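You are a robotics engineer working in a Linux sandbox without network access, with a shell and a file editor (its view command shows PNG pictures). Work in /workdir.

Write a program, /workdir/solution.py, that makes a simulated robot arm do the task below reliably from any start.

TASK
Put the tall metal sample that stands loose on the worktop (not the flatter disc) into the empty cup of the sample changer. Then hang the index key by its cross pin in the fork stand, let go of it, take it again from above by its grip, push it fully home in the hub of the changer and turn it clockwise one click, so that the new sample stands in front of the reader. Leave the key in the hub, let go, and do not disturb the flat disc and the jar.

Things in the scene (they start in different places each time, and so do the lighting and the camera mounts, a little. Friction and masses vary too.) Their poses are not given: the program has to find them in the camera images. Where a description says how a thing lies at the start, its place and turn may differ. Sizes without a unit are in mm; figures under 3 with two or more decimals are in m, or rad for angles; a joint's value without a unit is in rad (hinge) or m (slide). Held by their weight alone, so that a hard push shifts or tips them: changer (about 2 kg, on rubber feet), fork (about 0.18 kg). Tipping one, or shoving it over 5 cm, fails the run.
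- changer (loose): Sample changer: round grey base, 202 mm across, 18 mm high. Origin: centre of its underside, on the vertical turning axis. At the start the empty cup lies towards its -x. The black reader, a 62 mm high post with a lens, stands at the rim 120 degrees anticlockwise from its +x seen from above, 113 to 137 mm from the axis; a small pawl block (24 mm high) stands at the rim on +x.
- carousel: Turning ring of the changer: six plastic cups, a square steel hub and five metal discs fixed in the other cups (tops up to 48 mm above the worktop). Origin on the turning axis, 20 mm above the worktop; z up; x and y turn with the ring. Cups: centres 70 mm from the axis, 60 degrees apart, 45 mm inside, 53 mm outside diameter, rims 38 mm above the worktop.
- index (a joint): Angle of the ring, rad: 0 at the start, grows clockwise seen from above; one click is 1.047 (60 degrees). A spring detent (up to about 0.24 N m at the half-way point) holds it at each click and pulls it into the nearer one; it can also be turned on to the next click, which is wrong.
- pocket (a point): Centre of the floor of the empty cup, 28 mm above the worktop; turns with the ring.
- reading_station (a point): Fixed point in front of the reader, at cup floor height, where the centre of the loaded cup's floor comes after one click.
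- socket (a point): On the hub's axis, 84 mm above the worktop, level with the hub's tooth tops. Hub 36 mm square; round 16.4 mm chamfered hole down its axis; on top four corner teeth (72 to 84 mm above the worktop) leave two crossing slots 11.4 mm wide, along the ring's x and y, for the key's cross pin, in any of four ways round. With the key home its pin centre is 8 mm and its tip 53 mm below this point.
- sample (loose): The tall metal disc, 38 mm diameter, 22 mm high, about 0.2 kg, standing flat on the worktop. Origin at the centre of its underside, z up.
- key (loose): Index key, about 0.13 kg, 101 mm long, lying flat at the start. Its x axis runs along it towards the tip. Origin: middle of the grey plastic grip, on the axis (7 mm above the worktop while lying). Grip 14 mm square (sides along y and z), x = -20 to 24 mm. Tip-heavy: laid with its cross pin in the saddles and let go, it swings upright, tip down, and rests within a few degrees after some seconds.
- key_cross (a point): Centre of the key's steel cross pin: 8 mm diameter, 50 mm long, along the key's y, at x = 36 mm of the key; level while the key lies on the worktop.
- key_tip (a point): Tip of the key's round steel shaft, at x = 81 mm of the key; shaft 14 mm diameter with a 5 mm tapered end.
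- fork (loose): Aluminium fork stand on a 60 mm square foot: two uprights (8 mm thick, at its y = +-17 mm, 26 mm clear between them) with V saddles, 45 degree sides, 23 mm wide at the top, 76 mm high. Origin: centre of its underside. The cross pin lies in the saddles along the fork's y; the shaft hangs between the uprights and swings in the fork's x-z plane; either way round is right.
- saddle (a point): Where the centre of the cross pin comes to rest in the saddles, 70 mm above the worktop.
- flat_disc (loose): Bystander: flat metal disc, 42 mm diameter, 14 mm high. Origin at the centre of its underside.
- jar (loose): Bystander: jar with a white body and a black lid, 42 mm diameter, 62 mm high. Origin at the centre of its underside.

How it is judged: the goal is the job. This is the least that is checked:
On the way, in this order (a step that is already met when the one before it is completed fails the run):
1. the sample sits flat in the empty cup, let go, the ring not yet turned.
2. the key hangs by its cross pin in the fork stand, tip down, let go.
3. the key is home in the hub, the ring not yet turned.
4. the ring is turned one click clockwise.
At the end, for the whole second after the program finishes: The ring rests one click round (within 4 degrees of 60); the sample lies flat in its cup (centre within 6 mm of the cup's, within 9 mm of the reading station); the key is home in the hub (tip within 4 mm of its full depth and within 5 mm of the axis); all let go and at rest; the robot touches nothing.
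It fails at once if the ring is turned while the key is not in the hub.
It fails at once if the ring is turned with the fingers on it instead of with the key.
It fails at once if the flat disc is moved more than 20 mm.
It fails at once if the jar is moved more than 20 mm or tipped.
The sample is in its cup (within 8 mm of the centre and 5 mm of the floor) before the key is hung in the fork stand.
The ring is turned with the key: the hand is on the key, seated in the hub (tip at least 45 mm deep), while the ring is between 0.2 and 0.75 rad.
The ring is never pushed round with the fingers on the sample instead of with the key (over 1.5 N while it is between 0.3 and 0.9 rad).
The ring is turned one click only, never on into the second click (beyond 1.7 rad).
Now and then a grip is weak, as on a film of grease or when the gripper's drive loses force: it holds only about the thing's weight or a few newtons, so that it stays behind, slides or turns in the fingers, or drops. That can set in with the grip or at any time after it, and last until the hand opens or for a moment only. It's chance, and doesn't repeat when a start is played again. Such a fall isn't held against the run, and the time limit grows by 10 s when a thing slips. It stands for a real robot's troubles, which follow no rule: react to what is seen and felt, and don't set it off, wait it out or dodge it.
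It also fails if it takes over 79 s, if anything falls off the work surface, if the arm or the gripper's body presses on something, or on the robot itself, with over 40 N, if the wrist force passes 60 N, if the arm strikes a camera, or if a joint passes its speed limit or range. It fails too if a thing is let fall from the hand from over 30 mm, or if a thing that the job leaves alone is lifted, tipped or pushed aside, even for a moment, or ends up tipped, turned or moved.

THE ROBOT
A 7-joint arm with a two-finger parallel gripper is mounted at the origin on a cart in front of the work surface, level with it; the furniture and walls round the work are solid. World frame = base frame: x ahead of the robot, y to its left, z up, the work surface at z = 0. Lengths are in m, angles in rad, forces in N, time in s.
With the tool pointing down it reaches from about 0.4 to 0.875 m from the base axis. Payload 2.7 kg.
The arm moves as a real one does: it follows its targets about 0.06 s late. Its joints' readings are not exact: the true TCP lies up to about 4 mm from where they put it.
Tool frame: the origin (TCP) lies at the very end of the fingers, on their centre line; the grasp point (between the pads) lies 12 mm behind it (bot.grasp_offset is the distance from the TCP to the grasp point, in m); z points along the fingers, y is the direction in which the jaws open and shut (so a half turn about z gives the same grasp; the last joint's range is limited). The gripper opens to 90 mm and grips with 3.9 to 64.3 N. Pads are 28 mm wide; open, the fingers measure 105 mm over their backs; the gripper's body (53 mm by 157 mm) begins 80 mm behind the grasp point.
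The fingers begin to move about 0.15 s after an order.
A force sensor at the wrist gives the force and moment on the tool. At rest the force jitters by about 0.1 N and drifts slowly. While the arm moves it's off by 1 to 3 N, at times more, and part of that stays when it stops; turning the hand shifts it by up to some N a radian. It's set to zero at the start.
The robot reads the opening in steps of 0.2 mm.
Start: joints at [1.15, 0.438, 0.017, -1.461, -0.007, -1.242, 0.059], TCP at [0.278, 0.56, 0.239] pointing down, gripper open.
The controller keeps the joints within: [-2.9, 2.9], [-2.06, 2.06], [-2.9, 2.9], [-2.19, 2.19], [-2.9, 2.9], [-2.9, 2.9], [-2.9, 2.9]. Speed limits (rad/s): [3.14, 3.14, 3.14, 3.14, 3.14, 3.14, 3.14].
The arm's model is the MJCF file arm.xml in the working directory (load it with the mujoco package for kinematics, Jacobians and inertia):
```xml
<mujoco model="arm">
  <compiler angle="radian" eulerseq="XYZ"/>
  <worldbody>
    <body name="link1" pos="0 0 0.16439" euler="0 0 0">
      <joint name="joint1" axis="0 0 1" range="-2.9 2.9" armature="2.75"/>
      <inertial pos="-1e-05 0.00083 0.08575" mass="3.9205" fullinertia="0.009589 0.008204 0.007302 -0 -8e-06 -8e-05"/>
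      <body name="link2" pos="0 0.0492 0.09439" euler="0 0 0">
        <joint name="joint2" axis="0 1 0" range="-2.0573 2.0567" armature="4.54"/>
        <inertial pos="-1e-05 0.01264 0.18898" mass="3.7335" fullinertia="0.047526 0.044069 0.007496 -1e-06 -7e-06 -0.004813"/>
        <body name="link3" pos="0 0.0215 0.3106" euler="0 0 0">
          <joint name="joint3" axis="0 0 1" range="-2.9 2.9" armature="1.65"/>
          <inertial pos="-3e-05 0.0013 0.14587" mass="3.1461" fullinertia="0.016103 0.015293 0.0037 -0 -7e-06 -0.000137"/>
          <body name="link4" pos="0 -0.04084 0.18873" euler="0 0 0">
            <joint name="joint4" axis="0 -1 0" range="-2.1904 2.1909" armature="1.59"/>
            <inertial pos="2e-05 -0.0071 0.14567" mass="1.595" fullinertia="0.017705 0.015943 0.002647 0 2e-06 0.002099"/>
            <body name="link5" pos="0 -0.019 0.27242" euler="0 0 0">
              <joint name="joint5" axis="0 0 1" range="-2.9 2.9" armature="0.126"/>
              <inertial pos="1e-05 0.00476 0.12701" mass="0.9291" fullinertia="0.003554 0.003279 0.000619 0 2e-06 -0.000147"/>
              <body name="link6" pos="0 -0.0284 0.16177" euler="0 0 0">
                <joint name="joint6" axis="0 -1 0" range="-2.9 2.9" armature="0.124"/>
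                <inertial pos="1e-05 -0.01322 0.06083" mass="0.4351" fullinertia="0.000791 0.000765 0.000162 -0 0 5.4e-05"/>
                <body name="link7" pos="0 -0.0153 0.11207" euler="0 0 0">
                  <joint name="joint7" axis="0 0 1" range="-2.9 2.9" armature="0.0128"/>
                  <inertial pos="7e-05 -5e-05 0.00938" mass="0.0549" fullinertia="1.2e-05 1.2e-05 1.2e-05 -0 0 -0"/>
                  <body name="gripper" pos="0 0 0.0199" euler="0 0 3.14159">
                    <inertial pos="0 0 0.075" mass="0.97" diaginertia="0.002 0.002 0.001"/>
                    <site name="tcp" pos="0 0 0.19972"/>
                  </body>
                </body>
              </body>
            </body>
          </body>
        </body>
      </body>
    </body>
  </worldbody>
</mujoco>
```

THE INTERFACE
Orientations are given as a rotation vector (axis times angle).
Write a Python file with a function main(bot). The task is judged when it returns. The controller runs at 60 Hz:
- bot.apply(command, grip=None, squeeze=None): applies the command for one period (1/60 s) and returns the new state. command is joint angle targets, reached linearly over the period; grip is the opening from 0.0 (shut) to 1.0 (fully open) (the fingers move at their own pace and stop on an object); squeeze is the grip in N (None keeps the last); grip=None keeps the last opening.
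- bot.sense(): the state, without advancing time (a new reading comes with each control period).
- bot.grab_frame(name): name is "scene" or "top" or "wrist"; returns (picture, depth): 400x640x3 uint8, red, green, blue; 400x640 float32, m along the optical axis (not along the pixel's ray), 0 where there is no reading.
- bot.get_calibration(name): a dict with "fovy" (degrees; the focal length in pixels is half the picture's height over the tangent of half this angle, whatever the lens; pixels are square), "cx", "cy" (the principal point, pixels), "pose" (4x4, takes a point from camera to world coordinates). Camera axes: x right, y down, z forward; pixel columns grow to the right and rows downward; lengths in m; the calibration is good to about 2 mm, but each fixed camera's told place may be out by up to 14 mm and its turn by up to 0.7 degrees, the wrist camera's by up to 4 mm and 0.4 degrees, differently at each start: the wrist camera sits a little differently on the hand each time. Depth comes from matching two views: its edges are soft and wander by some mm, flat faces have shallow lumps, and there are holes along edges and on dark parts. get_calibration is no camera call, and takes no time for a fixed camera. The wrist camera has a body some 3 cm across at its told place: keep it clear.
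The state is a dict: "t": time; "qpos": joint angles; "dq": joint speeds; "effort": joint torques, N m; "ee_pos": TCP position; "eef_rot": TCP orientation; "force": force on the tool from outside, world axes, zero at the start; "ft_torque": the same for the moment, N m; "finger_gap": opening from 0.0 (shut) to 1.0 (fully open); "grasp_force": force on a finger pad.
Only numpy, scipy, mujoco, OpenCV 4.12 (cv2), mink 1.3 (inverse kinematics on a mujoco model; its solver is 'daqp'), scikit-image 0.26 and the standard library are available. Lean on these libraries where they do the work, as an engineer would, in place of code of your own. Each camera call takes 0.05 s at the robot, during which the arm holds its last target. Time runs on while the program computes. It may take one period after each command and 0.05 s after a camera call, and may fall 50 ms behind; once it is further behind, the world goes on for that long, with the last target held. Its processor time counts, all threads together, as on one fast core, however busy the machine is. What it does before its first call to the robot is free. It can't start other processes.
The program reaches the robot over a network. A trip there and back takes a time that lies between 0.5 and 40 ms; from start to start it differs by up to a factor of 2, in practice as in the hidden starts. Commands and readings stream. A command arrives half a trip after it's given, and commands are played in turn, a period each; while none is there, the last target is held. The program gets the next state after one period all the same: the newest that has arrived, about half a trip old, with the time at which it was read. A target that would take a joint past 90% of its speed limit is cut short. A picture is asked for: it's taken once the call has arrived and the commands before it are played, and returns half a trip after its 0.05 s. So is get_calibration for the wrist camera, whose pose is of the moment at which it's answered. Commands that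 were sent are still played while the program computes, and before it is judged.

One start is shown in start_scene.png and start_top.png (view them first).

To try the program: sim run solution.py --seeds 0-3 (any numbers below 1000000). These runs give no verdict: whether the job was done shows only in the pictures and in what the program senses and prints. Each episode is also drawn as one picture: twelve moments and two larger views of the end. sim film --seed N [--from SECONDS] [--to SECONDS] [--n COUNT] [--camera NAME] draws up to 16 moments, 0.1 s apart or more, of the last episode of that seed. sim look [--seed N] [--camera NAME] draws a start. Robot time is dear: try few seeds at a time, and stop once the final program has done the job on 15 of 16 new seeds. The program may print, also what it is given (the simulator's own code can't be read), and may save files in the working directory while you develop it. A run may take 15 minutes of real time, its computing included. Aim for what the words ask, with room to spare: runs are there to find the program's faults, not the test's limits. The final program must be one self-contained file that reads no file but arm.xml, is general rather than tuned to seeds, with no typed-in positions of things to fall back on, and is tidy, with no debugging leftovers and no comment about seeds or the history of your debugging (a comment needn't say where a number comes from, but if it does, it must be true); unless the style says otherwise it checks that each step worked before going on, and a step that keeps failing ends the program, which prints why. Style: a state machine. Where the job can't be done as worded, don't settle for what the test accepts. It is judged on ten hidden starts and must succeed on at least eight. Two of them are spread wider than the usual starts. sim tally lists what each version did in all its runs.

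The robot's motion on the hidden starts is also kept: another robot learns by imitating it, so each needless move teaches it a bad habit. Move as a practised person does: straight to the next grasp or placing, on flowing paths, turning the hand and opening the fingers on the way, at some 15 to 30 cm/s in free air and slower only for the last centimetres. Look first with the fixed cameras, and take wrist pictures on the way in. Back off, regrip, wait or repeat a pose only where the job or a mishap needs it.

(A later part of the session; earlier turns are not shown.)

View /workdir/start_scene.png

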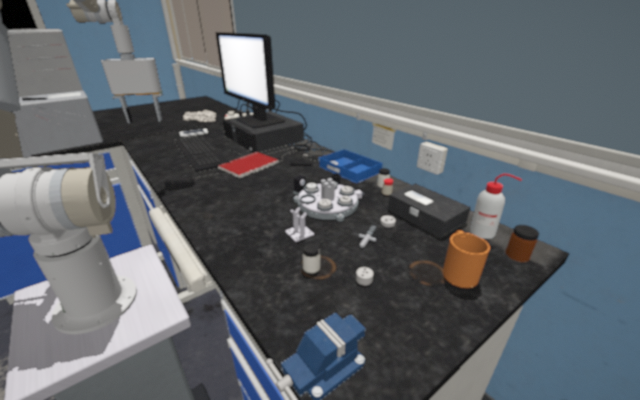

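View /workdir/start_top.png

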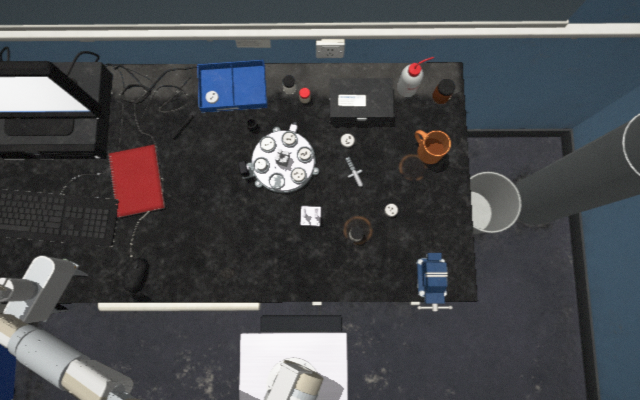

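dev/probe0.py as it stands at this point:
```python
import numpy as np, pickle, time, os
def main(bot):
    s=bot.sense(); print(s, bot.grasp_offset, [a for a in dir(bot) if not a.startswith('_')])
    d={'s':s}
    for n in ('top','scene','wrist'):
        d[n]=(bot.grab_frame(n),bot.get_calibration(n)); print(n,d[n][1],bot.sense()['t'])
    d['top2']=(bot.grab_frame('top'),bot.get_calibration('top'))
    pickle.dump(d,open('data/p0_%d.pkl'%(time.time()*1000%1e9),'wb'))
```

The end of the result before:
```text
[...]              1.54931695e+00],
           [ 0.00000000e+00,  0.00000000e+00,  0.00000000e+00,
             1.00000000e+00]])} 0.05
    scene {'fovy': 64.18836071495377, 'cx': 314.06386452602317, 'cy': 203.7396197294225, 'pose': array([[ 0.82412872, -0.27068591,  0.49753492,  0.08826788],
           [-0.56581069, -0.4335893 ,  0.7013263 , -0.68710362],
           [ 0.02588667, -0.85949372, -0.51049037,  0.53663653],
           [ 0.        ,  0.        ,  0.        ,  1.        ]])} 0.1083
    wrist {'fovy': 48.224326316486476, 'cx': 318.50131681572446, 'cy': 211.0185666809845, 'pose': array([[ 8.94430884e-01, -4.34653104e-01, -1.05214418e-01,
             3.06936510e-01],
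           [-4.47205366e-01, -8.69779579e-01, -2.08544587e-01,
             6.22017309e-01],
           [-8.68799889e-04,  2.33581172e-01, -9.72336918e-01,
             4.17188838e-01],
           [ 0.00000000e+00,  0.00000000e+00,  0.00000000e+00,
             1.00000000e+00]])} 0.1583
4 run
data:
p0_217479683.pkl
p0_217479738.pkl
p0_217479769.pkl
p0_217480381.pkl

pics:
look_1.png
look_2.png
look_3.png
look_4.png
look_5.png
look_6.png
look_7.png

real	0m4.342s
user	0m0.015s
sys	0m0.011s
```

```bash
cd /workdir; cat > dev/v0.py <<'E'
import numpy as np, pickle, glob, cv2
from scipy.spatial.transform import Rotation as R
np.set_printoptions(precision=4,suppress=True)
def cloud(dep,c):
    f=200/np.tan(np.radians(c['fovy'])/2); v,u=np.mgrid[:400,:640]
    P=np.stack([(u-c['cx'])/f*dep,(v-c['cy'])/f*dep,dep],-1)
    return P@c['pose'][:3,:3].T+c['pose'][:3,3]
rows=[]
for f in sorted(glob.glob('data/p0*')):
    d=pickle.load(open(f,'rb'))
    s=d['s'];T=np.eye(4);T[:3,:3]=R.from_rotvec(s['eef_rot']).as_matrix();T[:3,3]=s['ee_pos']
    print(np.linalg.inv(T)@d['wrist'][1]['pose'])
    row=[]
    for n,sl in (('top',np.s_[110:290,170:450]),('scene',np.s_[140:320,200:480])):
        (im,dep),c=d[n]; P=cloud(dep,c)
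        z=cv2.applyColorMap(np.clip((P[...,2]+.02)/.11*255,0,255).astype(np.uint8),cv2.COLORMAP_TURBO); z[dep==0]=0
        row+=[im[sl][...,::-1],z[sl]]
    rows.append(np.vstack([np.hstack(row[:2]),np.hstack(row[2:])]))
    print(np.std((d['top'][0][1]-d['top2'][0][1])[(d['top'][0][1]>0)&(d['top2'][0][1]>0)].clip(-.02,.02)))
cv2.imwrite('m.png',cv2.resize(np.vstack(rows[:2]),None,fx=2.5,fy=2.5,interpolation=cv2.INTER_NEAREST))
E
python dev/v0.py
```

View /workdir/m.png

```text
[[-0.0018 -0.9727 -0.2319  0.0687]
 [ 1.     -0.0016 -0.0012 -0.0023]
 [ 0.0008 -0.2319  0.9727 -0.1797]
 [ 0.      0.      0.      1.    ]]
0.007342015
[[-0.0019 -0.9727 -0.232   0.0687]
 [ 1.     -0.0016 -0.0012 -0.0023]
 [ 0.0008 -0.232   0.9727 -0.1797]
 [ 0.      0.      0.      1.    ]]
0.007373933
[[-0.0018 -0.9727 -0.2319  0.0687]
 [ 1.     -0.0015 -0.0011 -0.0023]
 [ 0.0008 -0.2319  0.9727 -0.1797]
 [ 0.      0.      0.      1.    ]]
0.007343964
[[-0.0018 -0.9727 -0.2319  0.0687]
 [ 1.     -0.0015 -0.0012 -0.0023]
 [ 0.0008 -0.2319  0.9727 -0.1797]
 [ 0.      0.      0.      1.    ]]
0.0072531016
```

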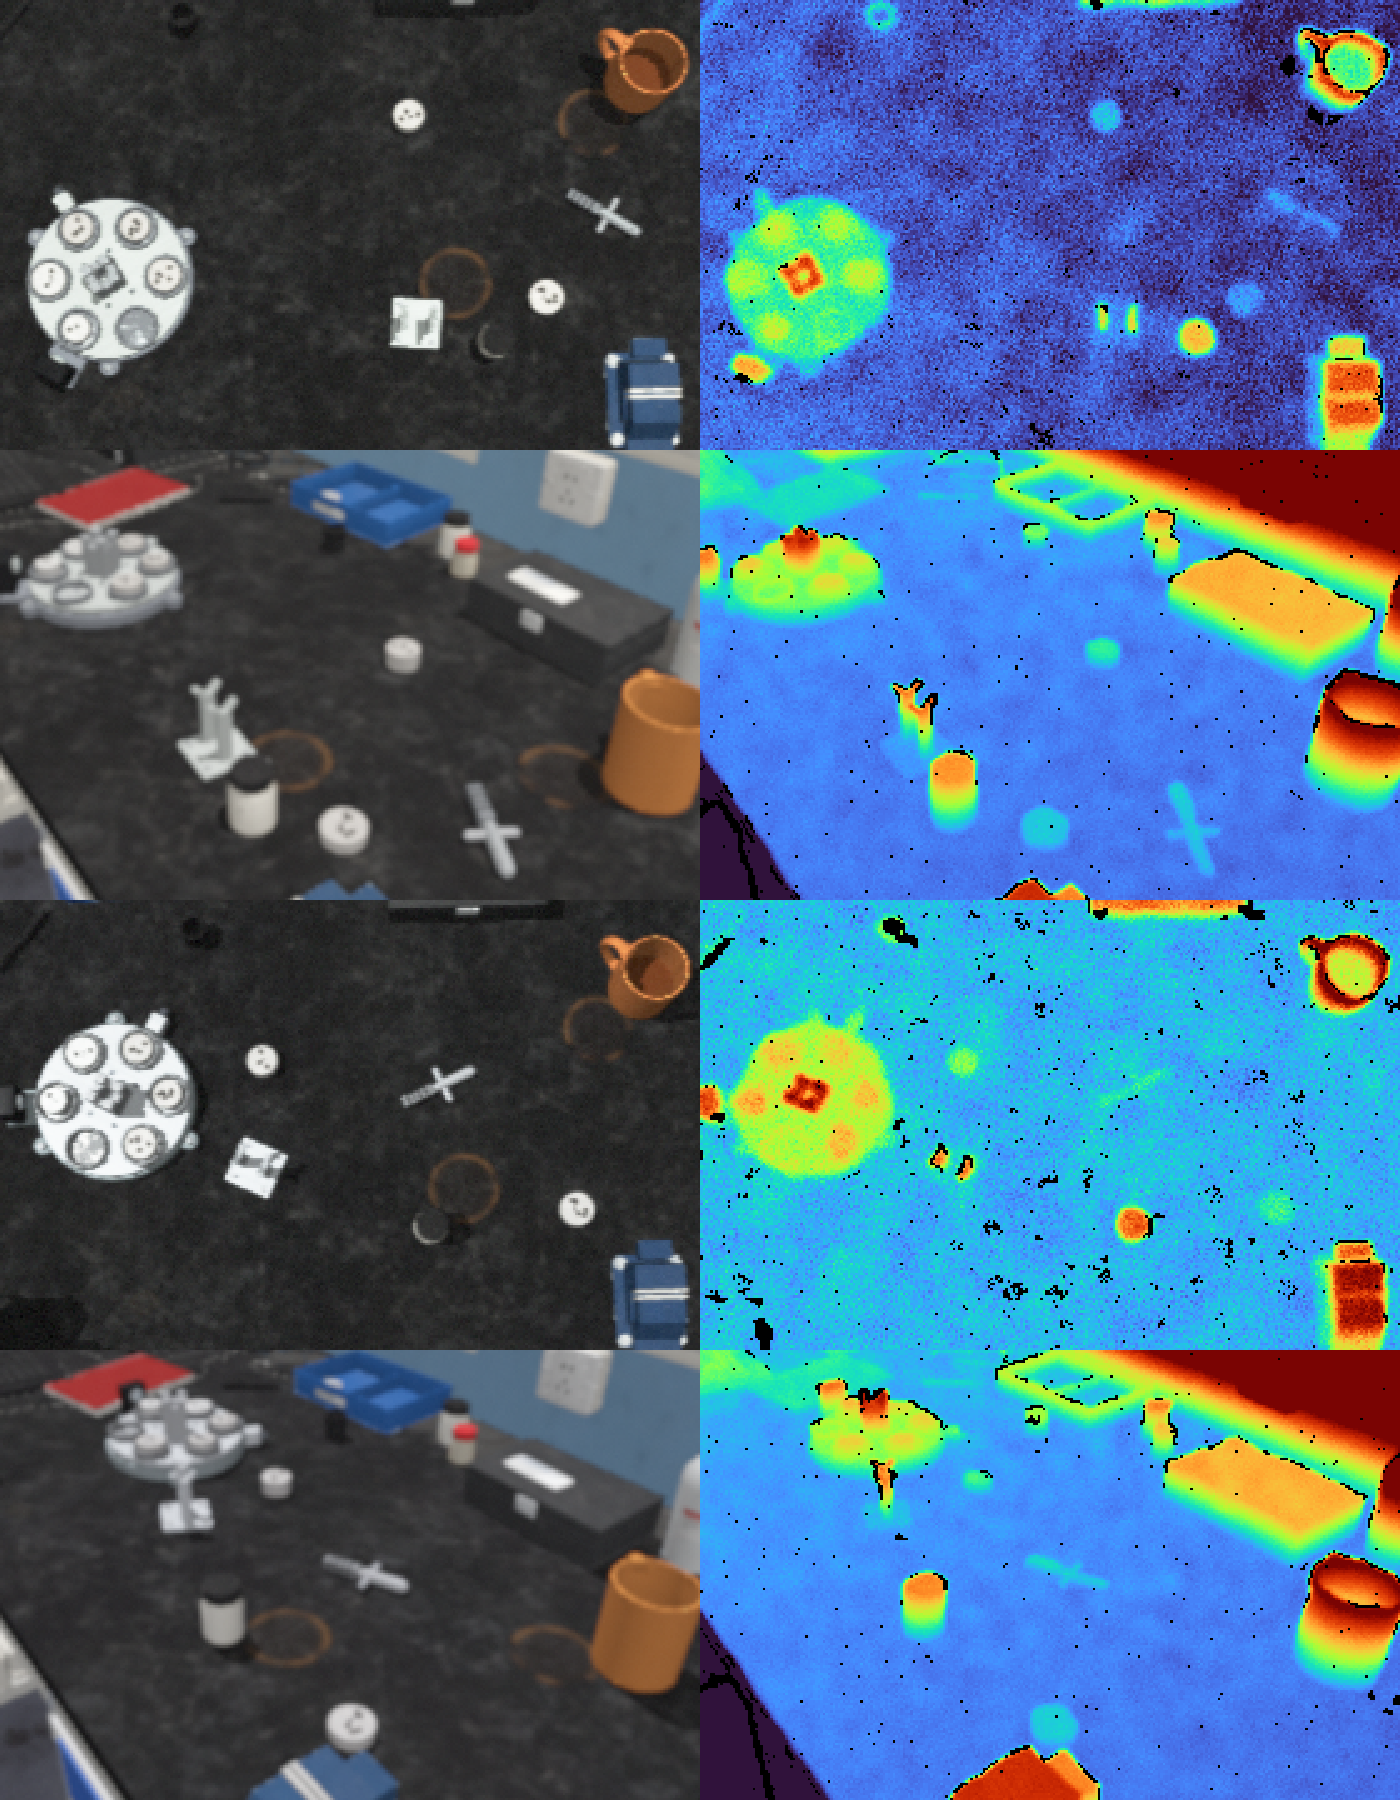

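```bash
cd /workdir; cat > dev/probe0.py <<'E'
import numpy as np, pickle, time, os
def main(bot):
    s=bot.sense()
    d={'s':s}
    for n in ('top','scene','wrist'):
        d[n]=(bot.grab_frame(n),bot.get_calibration(n))
    pickle.dump(d,open('data/p0_%d.pkl'%(time.time()*1e6%1e12),'wb'))
E
sim run dev/probe0.py --seeds 4-19 | tail -3
cat > dev/v1.py <<'E'
import numpy as np, pickle, glob, cv2
fs=sorted(glob.glob('data/p0*'))
D=[pickle.load(open(f,'rb')) for f in fs]
ims=[d['top'][0][0][90:310,140:480,::-1] for d in D]
cv2.imwrite('m.png',np.vstack([np.hstack(ims[i:i+4]) for i in range(0,20,4)]))
r=[]
for d in D[:3]:
    im,dep=d['wrist'][0]
    z=cv2.applyColorMap(np.clip((dep-.1)/.4*255,0,255).astype(np.uint8),cv2.COLORMAP_TURBO); z[dep==0]=0
    r.append(np.hstack([im[...,::-1],z]))
cv2.imwrite('m2.png',np.vstack(r))
E
python dev/v1.py
```

View /workdir/m.png

View /workdir/m2.png

```text
seed 19: ran (1.46 s)
  peaks (forces smoothed over 0.04 s; joint_speed as a share of its limit): {'wrist_N': 0.03, 'joint_speed': 0.0}
16 run
```

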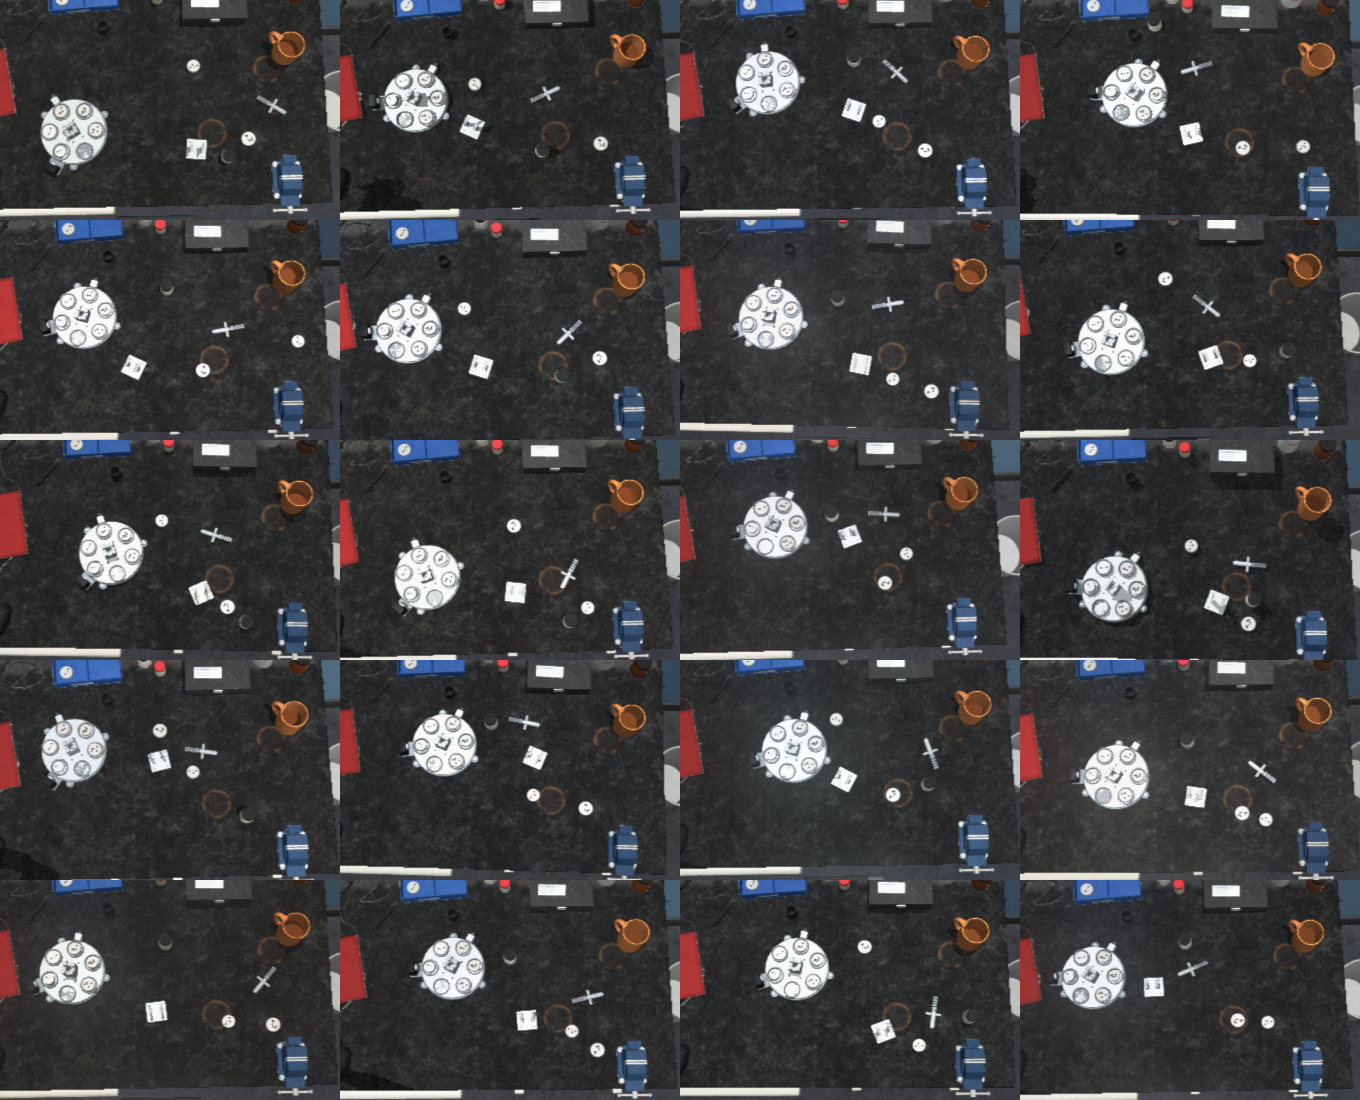

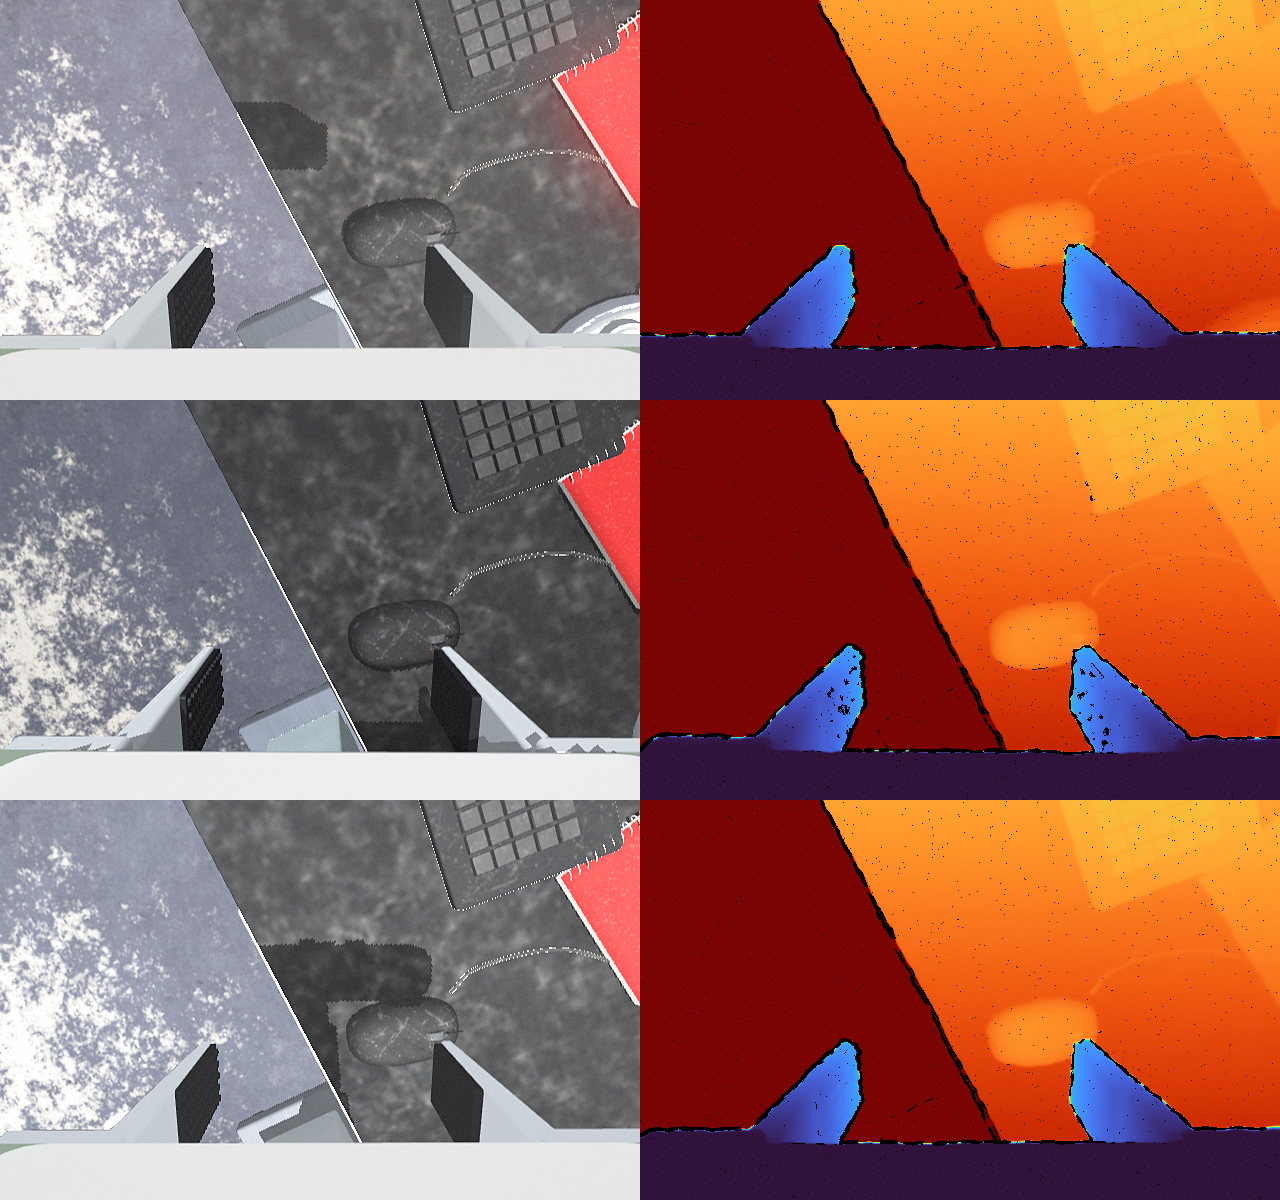

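```bash
cd /workdir; cat > dev/v2.py <<'E'
import numpy as np, pickle, glob, cv2,time
from scipy.spatial.transform import Rotation as R
np.set_printoptions(precision=3,suppress=True,linewidth=200)
def cloud(dep,c,T):
    f=200/np.tan(np.radians(c['fovy'])/2); v,u=np.mgrid[:400,:640]
    P=np.stack([(u-c['cx'])/f*dep,(v-c['cy'])/f*dep,dep],-1)
    return P@T[:3,:3].T+T[:3,3]
def level(dep,c):
    T=c['pose'].copy(); P=cloud(dep,c,T)[::3,::3][dep[::3,::3]>0]
    r=np.hypot(P[:,0],P[:,1]); P=P[(r<.9)&(P[:,0]>.35)&(abs(P[:,2])<.04)]
    A=np.c_[P[:,:2],np.ones(len(P))]; w=np.array([0,0,np.median(P[:,2])])
    for tol in (.015,.008,.005,.005):
        k=abs(P[:,2]-A@w)<tol; w=np.linalg.lstsq(A[k],P[k,2],rcond=None)[0]
    n=np.array([-w[0],-w[1],1]);n/=np.linalg.norm(n)
    h=n@(T[:3,3]-[0,0,w[2]])
    T[:3,:3]=R.from_rotvec(np.cross(n,[0,0,1])).as_matrix()@T[:3,:3]; T[2,3]=h
    return T,w
for f in sorted(glob.glob('data/p0*'))[:20]:
    d=pickle.load(open(f,'rb'))
    (im,dep),c=d['top']; T,w=level(dep,c); P=cloud(dep,c,T)
    (im2,dep2),c2=d['scene']; T2,w2=level(dep2,c2); P2=cloud(dep2,c2,T2)
    g=im.min(2); r=np.hypot(P[...,0],P[...,1])
    tab=(dep>0)&(abs(P[...,2])<.006)&(r<.9)&(P[...,0]>.35)
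    print(f,w,w2,'tab',np.percentile(g[tab],[50,95]))
    n,lab,st,cen=cv2.connectedComponentsWithStats((g>100).astype(np.uint8))
    for i in range(1,n):
        if st[i,4]<50: continue
        m=(lab==i)&(dep>0)
        if m.sum()<20: continue
        p=P[m]; x=np.median(p,0)
        if not(.35<np.hypot(*x[:2])<.88 and x[0]>.35 and -.01<x[2]<.05):continue
        px=np.median(dep[m])/(200/np.tan(np.radians(c['fovy'])/2))
        vv,uu=np.nonzero(lab==i); (cx,cy),(a,b),ang=cv2.minAreaRect(np.c_[uu,vv].astype(np.float32))
        near=(np.hypot(*(P2[...,:2]-x[:2]).transpose(2,0,1))<.035)&(im2.min(2)>100)&(dep2>0)
        print('   ',x,'dia %.1f'%(2000*px*np.sqrt(st[i,4]/np.pi)),'rect %.0f %.0f'%((max(a,b)+1)*px*1e3,(min(a,b)+1)*px*1e3),'z90 %.3f'%np.percentile(p[:,2],90),'g',np.median(g[m]), 'scene',(np.percentile(P2[near][:,2],70).round(4),np.median(P2[near][:,:2],0)-x[:2]) if near.sum()>5 else None)
E
python dev/v2.py | head -150
```

```text
data/p0_217479683.pkl [-0.004  0.01  -0.007] [ 0.003  0.008 -0.003] tab [41. 54.]
    [ 0.667 -0.143  0.016] dia 41.5 rect 44 41 z90 0.022 g 210.5 scene (np.float64(0.0204), array([ 0.   , -0.013]))
    [ 0.538 -0.386  0.011] dia 45.4 rect 98 48 z90 0.017 g 152.0 scene (np.float64(0.0127), array([ 0.006, -0.008]))
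    [0.463 0.227 0.031] dia 205.5 rect 222 203 z90 0.045 g 202.0 scene (np.float64(0.066), array([ 0.   , -0.017]))
    [ 0.436 -0.307  0.011] dia 45.2 rect 46 46 z90 0.016 g 220.0 scene (np.float64(0.0139), array([ 0.005, -0.01 ]))
    [ 0.405 -0.147  0.011] dia 69.6 rect 65 65 z90 0.042 g 221.5 scene (np.float64(0.0335), array([ 0.006, -0.006]))
data/p0_217479738.pkl [0.003 0.004 0.006] [ 0.002  0.012 -0.   ] tab [40. 52.]
    [0.583 0.232 0.031] dia 197.9 rect 210 207 z90 0.044 g 217.0 scene (np.float64(0.0625), array([-0.012, -0.006]))
    [0.634 0.049 0.018] dia 40.9 rect 41 41 z90 0.024 g 208.0 scene (np.float64(0.0196), array([-0.02 , -0.004]))
    [ 0.597 -0.178  0.009] dia 45.2 rect 98 46 z90 0.015 g 151.0 scene (np.float64(0.0106), array([-0.008, -0.003]))
    [0.497 0.059 0.007] dia 69.1 rect 66 65 z90 0.037 g 225.0 scene (np.float64(0.0222), array([-0.011, -0.007]))
    [ 0.434 -0.339  0.013] dia 45.5 rect 46 46 z90 0.019 g 205.0 scene (np.float64(0.0144), array([-0.016,  0.002]))
data/p0_217479769.pkl [-0.002 -0.006  0.006] [ 0.006 -0.004 -0.01 ] tab [43. 56.]
    [0.63  0.201 0.031] dia 203.7 rect 238 201 z90 0.044 g 222.0 scene (np.float64(0.0661), array([-0.008, -0.003]))
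    [ 0.668 -0.203  0.009] dia 45.4 rect 98 46 z90 0.015 g 161.0 scene (np.float64(0.0125), array([-0.009,  0.006]))
    [ 0.544 -0.068  0.006] dia 70.3 rect 67 65 z90 0.032 g 241.0 scene (np.float64(0.0284), array([-0.007, -0.004]))
    [ 0.507 -0.148  0.021] dia 41.5 rect 43 40 z90 0.026 g 237.0 scene (np.float64(0.0222), array([-0.011,  0.004]))
    [ 0.415 -0.288  0.012] dia 46.0 rect 46 46 z90 0.018 g 237.5 scene (np.float64(0.0143), array([-0.008,  0.008]))
data/p0_217480381.pkl [-0.002  0.002  0.008] [-0.006  0.01   0.016] tab [42. 55.]
    [0.828 0.059 0.03 ] dia 28.4 rect 42 26 z90 0.046 g 123.0 scene (np.float64(0.0331), array([-0.004, -0.019]))
    [0.611 0.118 0.03 ] dia 203.4 rect 239 199 z90 0.043 g 226.5 scene (np.float64(0.0649), array([-0.01 , -0.019]))
    [ 0.704 -0.067  0.008] dia 45.5 rect 98 47 z90 0.014 g 152.0 scene (np.float64(0.0094), array([-0.011, -0.004]))
    [ 0.494 -0.054  0.008] dia 70.6 rect 66 66 z90 0.037 g 242.0 scene (np.float64(0.0337), array([-0.006, -0.002]))
    [ 0.452 -0.211  0.01 ] dia 45.3 rect 49 43 z90 0.015 g 220.5 scene (np.float64(0.0138), array([-0.011, -0.013]))
    [ 0.454 -0.393  0.019] dia 42.0 rect 43 40 z90 0.026 g 212.0 scene (np.float64(0.0212), array([-0.012, -0.013]))
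data/p0_217564395219.pkl [ 0.     0.002 -0.011] [-0.002 -0.004 -0.003] tab [45. 59.]
    [0.594 0.201 0.031] dia 204.7 rect 240 200 z90 0.045 g 232.0 scene (np.float64(0.0707), array([ 0.005, -0.006]))
    [ 0.554 -0.247  0.008] dia 46.3 rect 103 47 z90 0.014 g 177.0 scene (np.float64(0.0135), array([0.004, 0.009]))
    [ 0.507 -0.465  0.021] dia 42.0 rect 44 41 z90 0.027 g 235.0 scene (np.float64(0.0226), array([0.006, 0.003]))
    [0.437 0.048 0.012] dia 71.0 rect 66 66 z90 0.047 g 242.0 scene (np.float64(0.0229), array([-0.   , -0.003]))
    [ 0.424 -0.166  0.011] dia 45.5 rect 44 44 z90 0.018 g 235.0 scene (np.float64(0.0151), array([0.001, 0.002]))
data/p0_217564426670.pkl [-0.005  0.003 -0.011] [-0.005  0.     0.008] tab [45. 59.]
    [0.573 0.238 0.031] dia 204.6 rect 220 204 z90 0.044 g 229.0 scene (np.float64(0.0634), array([-0.009, -0.007]))
    [0.642 0.068 0.016] dia 41.9 rect 44 40 z90 0.023 g 237.0 scene (np.float64(0.0195), array([-0.012, -0.002]))
    [ 0.555 -0.255  0.011] dia 45.8 rect 97 49 z90 0.015 g 165.0 scene (np.float64(0.012), array([-0.004,  0.006]))
    [ 0.472 -0.343  0.013] dia 45.4 rect 46 43 z90 0.019 g 232.5 scene (np.float64(0.0142), array([-0.002, -0.001]))
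    [0.458 0.021 0.007] dia 70.8 rect 66 66 z90 0.045 g 239.0 scene (np.float64(0.0276), array([-0.006, -0.009]))
data/p0_217564569637.pkl [ 0.002 -0.004 -0.002] [0.005 0.002 0.006] tab [49. 62.]
    [0.56  0.182 0.03 ] dia 206.2 rect 226 202 z90 0.044 g 225.0 scene (np.float64(0.0667), array([ 0.002, -0.007]))
    [ 0.62  -0.188  0.011] dia 46.3 rect 99 47 z90 0.016 g 168.0 scene (np.float64(0.0118), array([0.003, 0.001]))
    [ 0.429 -0.101  0.009] dia 70.9 rect 66 65 z90 0.039 g 235.0 scene (np.float64(0.024), array([-0.   , -0.006]))
    [ 0.384 -0.201  0.021] dia 41.7 rect 43 40 z90 0.028 g 229.5 scene (np.float64(0.0207), array([-0., -0.]))
data/p0_217565301214.pkl [ 0.01   0.002 -0.007] [-0.004  0.004  0.   ] tab [41. 55.]
    [ 0.69  -0.011  0.011] dia 45.2 rect 45 45 z90 0.016 g 228.5 scene (np.float64(0.0125), array([ 0.004, -0.002]))
    [ 0.601 -0.139  0.01 ] dia 45.5 rect 98 48 z90 0.017 g 150.5 scene (np.float64(0.0129), array([ 0.002, -0.002]))
    [0.488 0.153 0.031] dia 206.0 rect 222 203 z90 0.045 g 230.0 scene (np.float64(0.071), array([ 0.006, -0.008]))
    [ 0.44  -0.148  0.01 ] dia 70.7 rect 66 65 z90 0.042 g 236.0 scene (np.float64(0.0146), array([ 0.004, -0.003]))
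    [ 0.431 -0.267  0.017] dia 41.7 rect 43 40 z90 0.024 g 232.5 scene (np.float64(0.0215), array([0.004, 0.   ]))
data/p0_217568126513.pkl [ 0.003  0.    -0.007] [0.005 0.01  0.007] tab [41. 54.]
    [0.545 0.148 0.03 ] dia 203.9 rect 223 203 z90 0.045 g 230.0 scene (np.float64(0.0712), array([-0.001, -0.012]))
    [ 0.653 -0.012  0.02 ] dia 41.7 rect 41 41 z90 0.026 g 232.0 scene (np.float64(0.0208), array([-0.018, -0.005]))
    [ 0.608 -0.183  0.011] dia 46.5 rect 102 44 z90 0.017 g 173.0 scene (np.float64(0.0118), array([-0.017,  0.001]))
    [ 0.424 -0.138  0.009] dia 70.5 rect 66 65 z90 0.039 g 230.0 scene (np.float64(0.0304), array([-0.015, -0.009]))
    [ 0.383 -0.219  0.01 ] dia 46.1 rect 46 46 z90 0.017 g 232.0 scene (np.float64(0.0148), array([-0.014, -0.002]))
data/p0_217568257109.pkl [-0.001  0.001  0.003] [ 0.009 -0.006 -0.006] tab [43. 57.]
    [ 0.636 -0.093  0.01 ] dia 45.1 rect 44 44 z90 0.016 g 235.0 scene (np.float64(0.0152), array([-0.001,  0.004]))
    [0.476 0.181 0.03 ] dia 206.2 rect 219 206 z90 0.045 g 232.0 scene (np.float64(0.068), array([-0.004, -0.003]))
    [ 0.476 -0.257  0.008] dia 48.7 rect 99 49 z90 0.014 g 180.0 scene (np.float64(0.0109), array([0.  , 0.01]))
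    [ 0.423 -0.09   0.008] dia 70.8 rect 67 66 z90 0.033 g 244.0 scene (np.float64(0.0246), array([ 0.005, -0.003]))
    [ 0.371 -0.31   0.018] dia 41.8 rect 43 40 z90 0.024 g 239.0 scene (np.float64(0.0214), array([0.002, 0.004]))
data/p0_217568289314.pkl [-0.002  0.012 -0.001] [0.004 0.007 0.008] tab [45. 58.]
    [0.622 0.139 0.032] dia 205.1 rect 226 199 z90 0.046 g 215.0 scene (np.float64(0.0639), array([-0.001,  0.001]))
    [ 0.663 -0.21   0.009] dia 44.4 rect 100 46 z90 0.013 g 145.0 scene (np.float64(0.0101), array([-0.002,  0.006]))
    [ 0.593 -0.095  0.007] dia 70.3 rect 67 66 z90 0.036 g 225.0 scene (np.float64(0.0215), array([0.001, 0.005]))
    [ 0.531 -0.269  0.018] dia 41.5 rect 41 41 z90 0.024 g 218.0 scene (np.float64(0.0218), array([-0.004,  0.007]))
    [ 0.443 -0.2    0.009] dia 45.5 rect 47 44 z90 0.015 g 218.0 scene (np.float64(0.0136), array([-0.005,  0.008]))
data/p0_217569189641.pkl [-0.007  0.     0.002] [-0.004 -0.002 -0.004] tab [39. 52.]
    [ 0.575 -0.061  0.02 ] dia 40.6 rect 42 40 z90 0.027 g 210.5 scene (np.float64(0.0211), array([-0.005, -0.008]))
    [0.438 0.169 0.032] dia 199.2 rect 211 207 z90 0.046 g 203.0 scene (np.float64(0.0648), array([-0.005, -0.011]))
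    [ 0.521 -0.235  0.008] dia 44.4 rect 99 45 z90 0.014 g 157.5 scene (np.float64(0.012), array([-0.002,  0.001]))
    [ 0.401 -0.139  0.01 ] dia 69.7 rect 65 64 z90 0.042 g 215.5 scene (np.float64(0.0223), array([-0.004, -0.01 ]))
data/p0_217571670590.pkl [0.001 0.001 0.003] [0.004 0.01  0.004] tab [42. 55.]
    [0.624 0.251 0.031] dia 204.0 rect 235 202 z90 0.045 g 205.0 scene (np.float64(0.0649), array([-0.004, -0.016]))
    [ 0.689 -0.016  0.013] dia 44.8 rect 44 44 z90 0.019 g 203.0 scene (np.float64(0.0138), array([-0.006, -0.012]))
    [ 0.622 -0.148  0.009] dia 45.5 rect 100 46 z90 0.015 g 156.0 scene (np.float64(0.0099), array([-0.003, -0.006]))
    [ 0.59  -0.013  0.009] dia 69.1 rect 65 64 z90 0.036 g 230.0 scene (np.float64(0.025), array([ 0.001, -0.003]))
    [ 0.554 -0.117  0.018] dia 42.0 rect 42 42 z90 0.024 g 217.0 scene (np.float64(0.0207), array([-0.008, -0.012]))
data/p0_217571729663.pkl [ 0.006  0.008 -0.006] [ 0.008 -0.004 -0.009] tab [41. 55.]
    [0.614 0.138 0.031] dia 204.3 rect 222 203 z90 0.045 g 230.0 scene (np.float64(0.0693), array([ 0.005, -0.006]))
    [ 0.702 -0.117  0.012] dia 45.3 rect 99 47 z90 0.017 g 151.0 scene (np.float64(0.0124), array([-0.   , -0.002]))
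    [ 0.582 -0.15   0.008] dia 70.2 rect 66 64 z90 0.030 g 239.0 scene (np.float64(0.0261), array([ 0.002, -0.006]))
    [ 0.465 -0.145  0.018] dia 41.2 rect 41 41 z90 0.024 g 236.0 scene (np.float64(0.0224), array([ 0.003, -0.002]))
    [ 0.428 -0.309  0.011] dia 45.9 rect 47 45 z90 0.017 g 235.0 scene (np.float64(0.0145), array([0.004, 0.001]))
data/p0_217571866978.pkl [ 0.011  0.004 -0.002] [ 0.006 -0.001 -0.002] tab [47. 60.]
    [0.589 0.121 0.03 ] dia 206.5 rect 231 201 z90 0.045 g 227.0 scene (np.float64(0.0639), array([-0.004, -0.013]))
    [ 0.691 -0.009  0.018] dia 42.1 rect 44 41 z90 0.024 g 218.0 scene (np.float64(0.02), array([-0.01 , -0.009]))
    [ 0.581 -0.302  0.008] dia 46.7 rect 99 48 z90 0.015 g 154.5 scene (np.float64(0.0117), array([0.001, 0.002]))
    [ 0.499 -0.03   0.006] dia 71.3 rect 67 66 z90 0.033 g 241.0 scene (np.float64(0.0275), array([-0.006, -0.01 ]))
    [ 0.451 -0.18   0.013] dia 45.7 rect 46 46 z90 0.018 g 230.0 scene (np.float64(0.0143), array([-0.007, -0.005]))
data/p0_217573344854.pkl [-0.007  0.007  0.007] [ 0.003  0.008 -0.002] tab [52. 67.]
    [0.534 0.167 0.031] dia 206.0 rect 239 200 z90 0.045 g 226.0 scene (np.float64(0.0639), array([-0.009, -0.015]))
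    [ 0.554 -0.276  0.01 ] dia 47.8 rect 102 48 z90 0.016 g 177.0 scene (np.float64(0.0123), array([-0.005,  0.   ]))
    [ 0.473 -0.072  0.008] dia 70.4 rect 66 65 z90 0.041 g 234.0 scene (np.float64(0.0377), array([-0.009, -0.01 ]))
    [ 0.425 -0.215  0.014] dia 45.5 rect 46 46 z90 0.019 g 225.0 scene (np.float64(0.0137), array([-0.013, -0.01 ]))
    [ 0.404 -0.285  0.019] dia 41.6 rect 42 39 z90 0.026 g 230.5 scene (np.float64(0.0214), array([-0.015, -0.011]))
data/p0_217575157731.pkl [-0.004  0.004  0.001] [0.001 0.001 0.004] tab [43. 55.]
    [0.583 0.243 0.03 ] dia 202.2 rect 217 201 z90 0.045 g 213.0 scene (np.float64(0.0637), array([ 0.005, -0.006]))
    [ 0.549 -0.344  0.011] dia 44.3 rect 96 48 z90 0.016 g 144.0 scene (np.float64(0.0116), array([0.007, 0.008]))
    [ 0.461 -0.011  0.006] dia 70.3 rect 65 65 z90 0.039 g 230.5 scene (np.float64(0.0301), array([ 0.01 , -0.003]))
    [ 0.427 -0.229  0.018] dia 40.6 rect 39 39 z90 0.024 g 212.5 scene (np.float64(0.0216), array([ 0.007, -0.004]))
    [ 0.415 -0.366  0.011] dia 44.8 rect 46 46 z90 0.016 g 205.0 scene (np.float64(0.0147), array([0.014, 0.003]))
data/p0_217575414477.pkl [ 0.001  0.007 -0.011] [ 0.006  0.008 -0.006] tab [41. 53.]
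    [0.619 0.129 0.031] dia 202.3 rect 239 199 z90 0.046 g 219.0 scene (np.float64(0.0632), array([ 0.002, -0.016]))
    [ 0.528 -0.297  0.012] dia 45.6 rect 98 46 z90 0.017 g 157.5 scene (np.float64(0.013), array([-0.   , -0.007]))
    [ 0.455 -0.1    0.007] dia 70.7 rect 66 66 z90 0.034 g 239.0 scene (np.float64(0.031), array([ 0.002, -0.004]))
    [ 0.422 -0.239  0.018] dia 41.7 rect 43 40 z90 0.026 g 220.0 scene (np.float64(0.0223), array([-0.002, -0.011]))
    [ 0.364 -0.316  0.011] dia 45.6 rect 46 43 z90 0.015 g 222.0 scene (np.float64(0.0142), array([-0.003, -0.009]))
data/p0_217575582172.pkl [ 0.003 -0.005  0.004] [ 0.002  0.009 -0.003] tab [43. 57.]
    [0.592 0.107 0.03 ] dia 203.4 rect 218 203 z90 0.045 g 229.0 scene (np.float64(0.0609), array([ 0.01 , -0.007]))
    [ 0.67  -0.103  0.01 ] dia 45.4 rect 46 46 z90 0.015 g 233.0 scene (np.float64(0.0144), array([ 0.01 , -0.004]))
    [ 0.455 -0.318  0.009] dia 46.7 rect 98 51 z90 0.016 g 165.5 scene (np.float64(0.0131), array([0.008, 0.004]))
    [ 0.4  -0.16  0.01] dia 70.5 rect 66 66 z90 0.040 g 230.0 scene (np.float64(0.0246), array([ 0.012, -0.001]))
    [ 0.355 -0.269  0.022] dia 41.9 rect 44 41 z90 0.027 g 237.0 scene (np.float64(0.0215), array([ 0.013, -0.002]))
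data/p0_217576752127.pkl [ 0.004  0.006 -0.006] [-0.006  0.001 -0.001] tab [44. 57.]
    [0.599 0.244 0.031] dia 202.7 rect 218 201 z90 0.045 g 210.0 scene (np.float64(0.0648), array([-0.012, -0.009]))
    [ 0.629 -0.062  0.009] dia 44.0 rect 98 46 z90 0.015 g 151.5 scene (np.float64(0.0124), array([-0.015, -0.001]))
    [0.568 0.059 0.009] dia 70.4 rect 63 63 z90 0.038 g 235.0 scene (np.float64(0.0321), array([-0.009, -0.006]))
    [ 0.462 -0.204  0.01 ] dia 44.9 rect 44 44 z90 0.017 g 225.0 scene (np.float64(0.0136), array([-0.016, -0.003]))
    [ 0.454 -0.297  0.018] dia 41.5 rect 43 40 z90 0.025 g 226.0 scene (np.float64(0.0209), array([-0.018, -0.005]))
```

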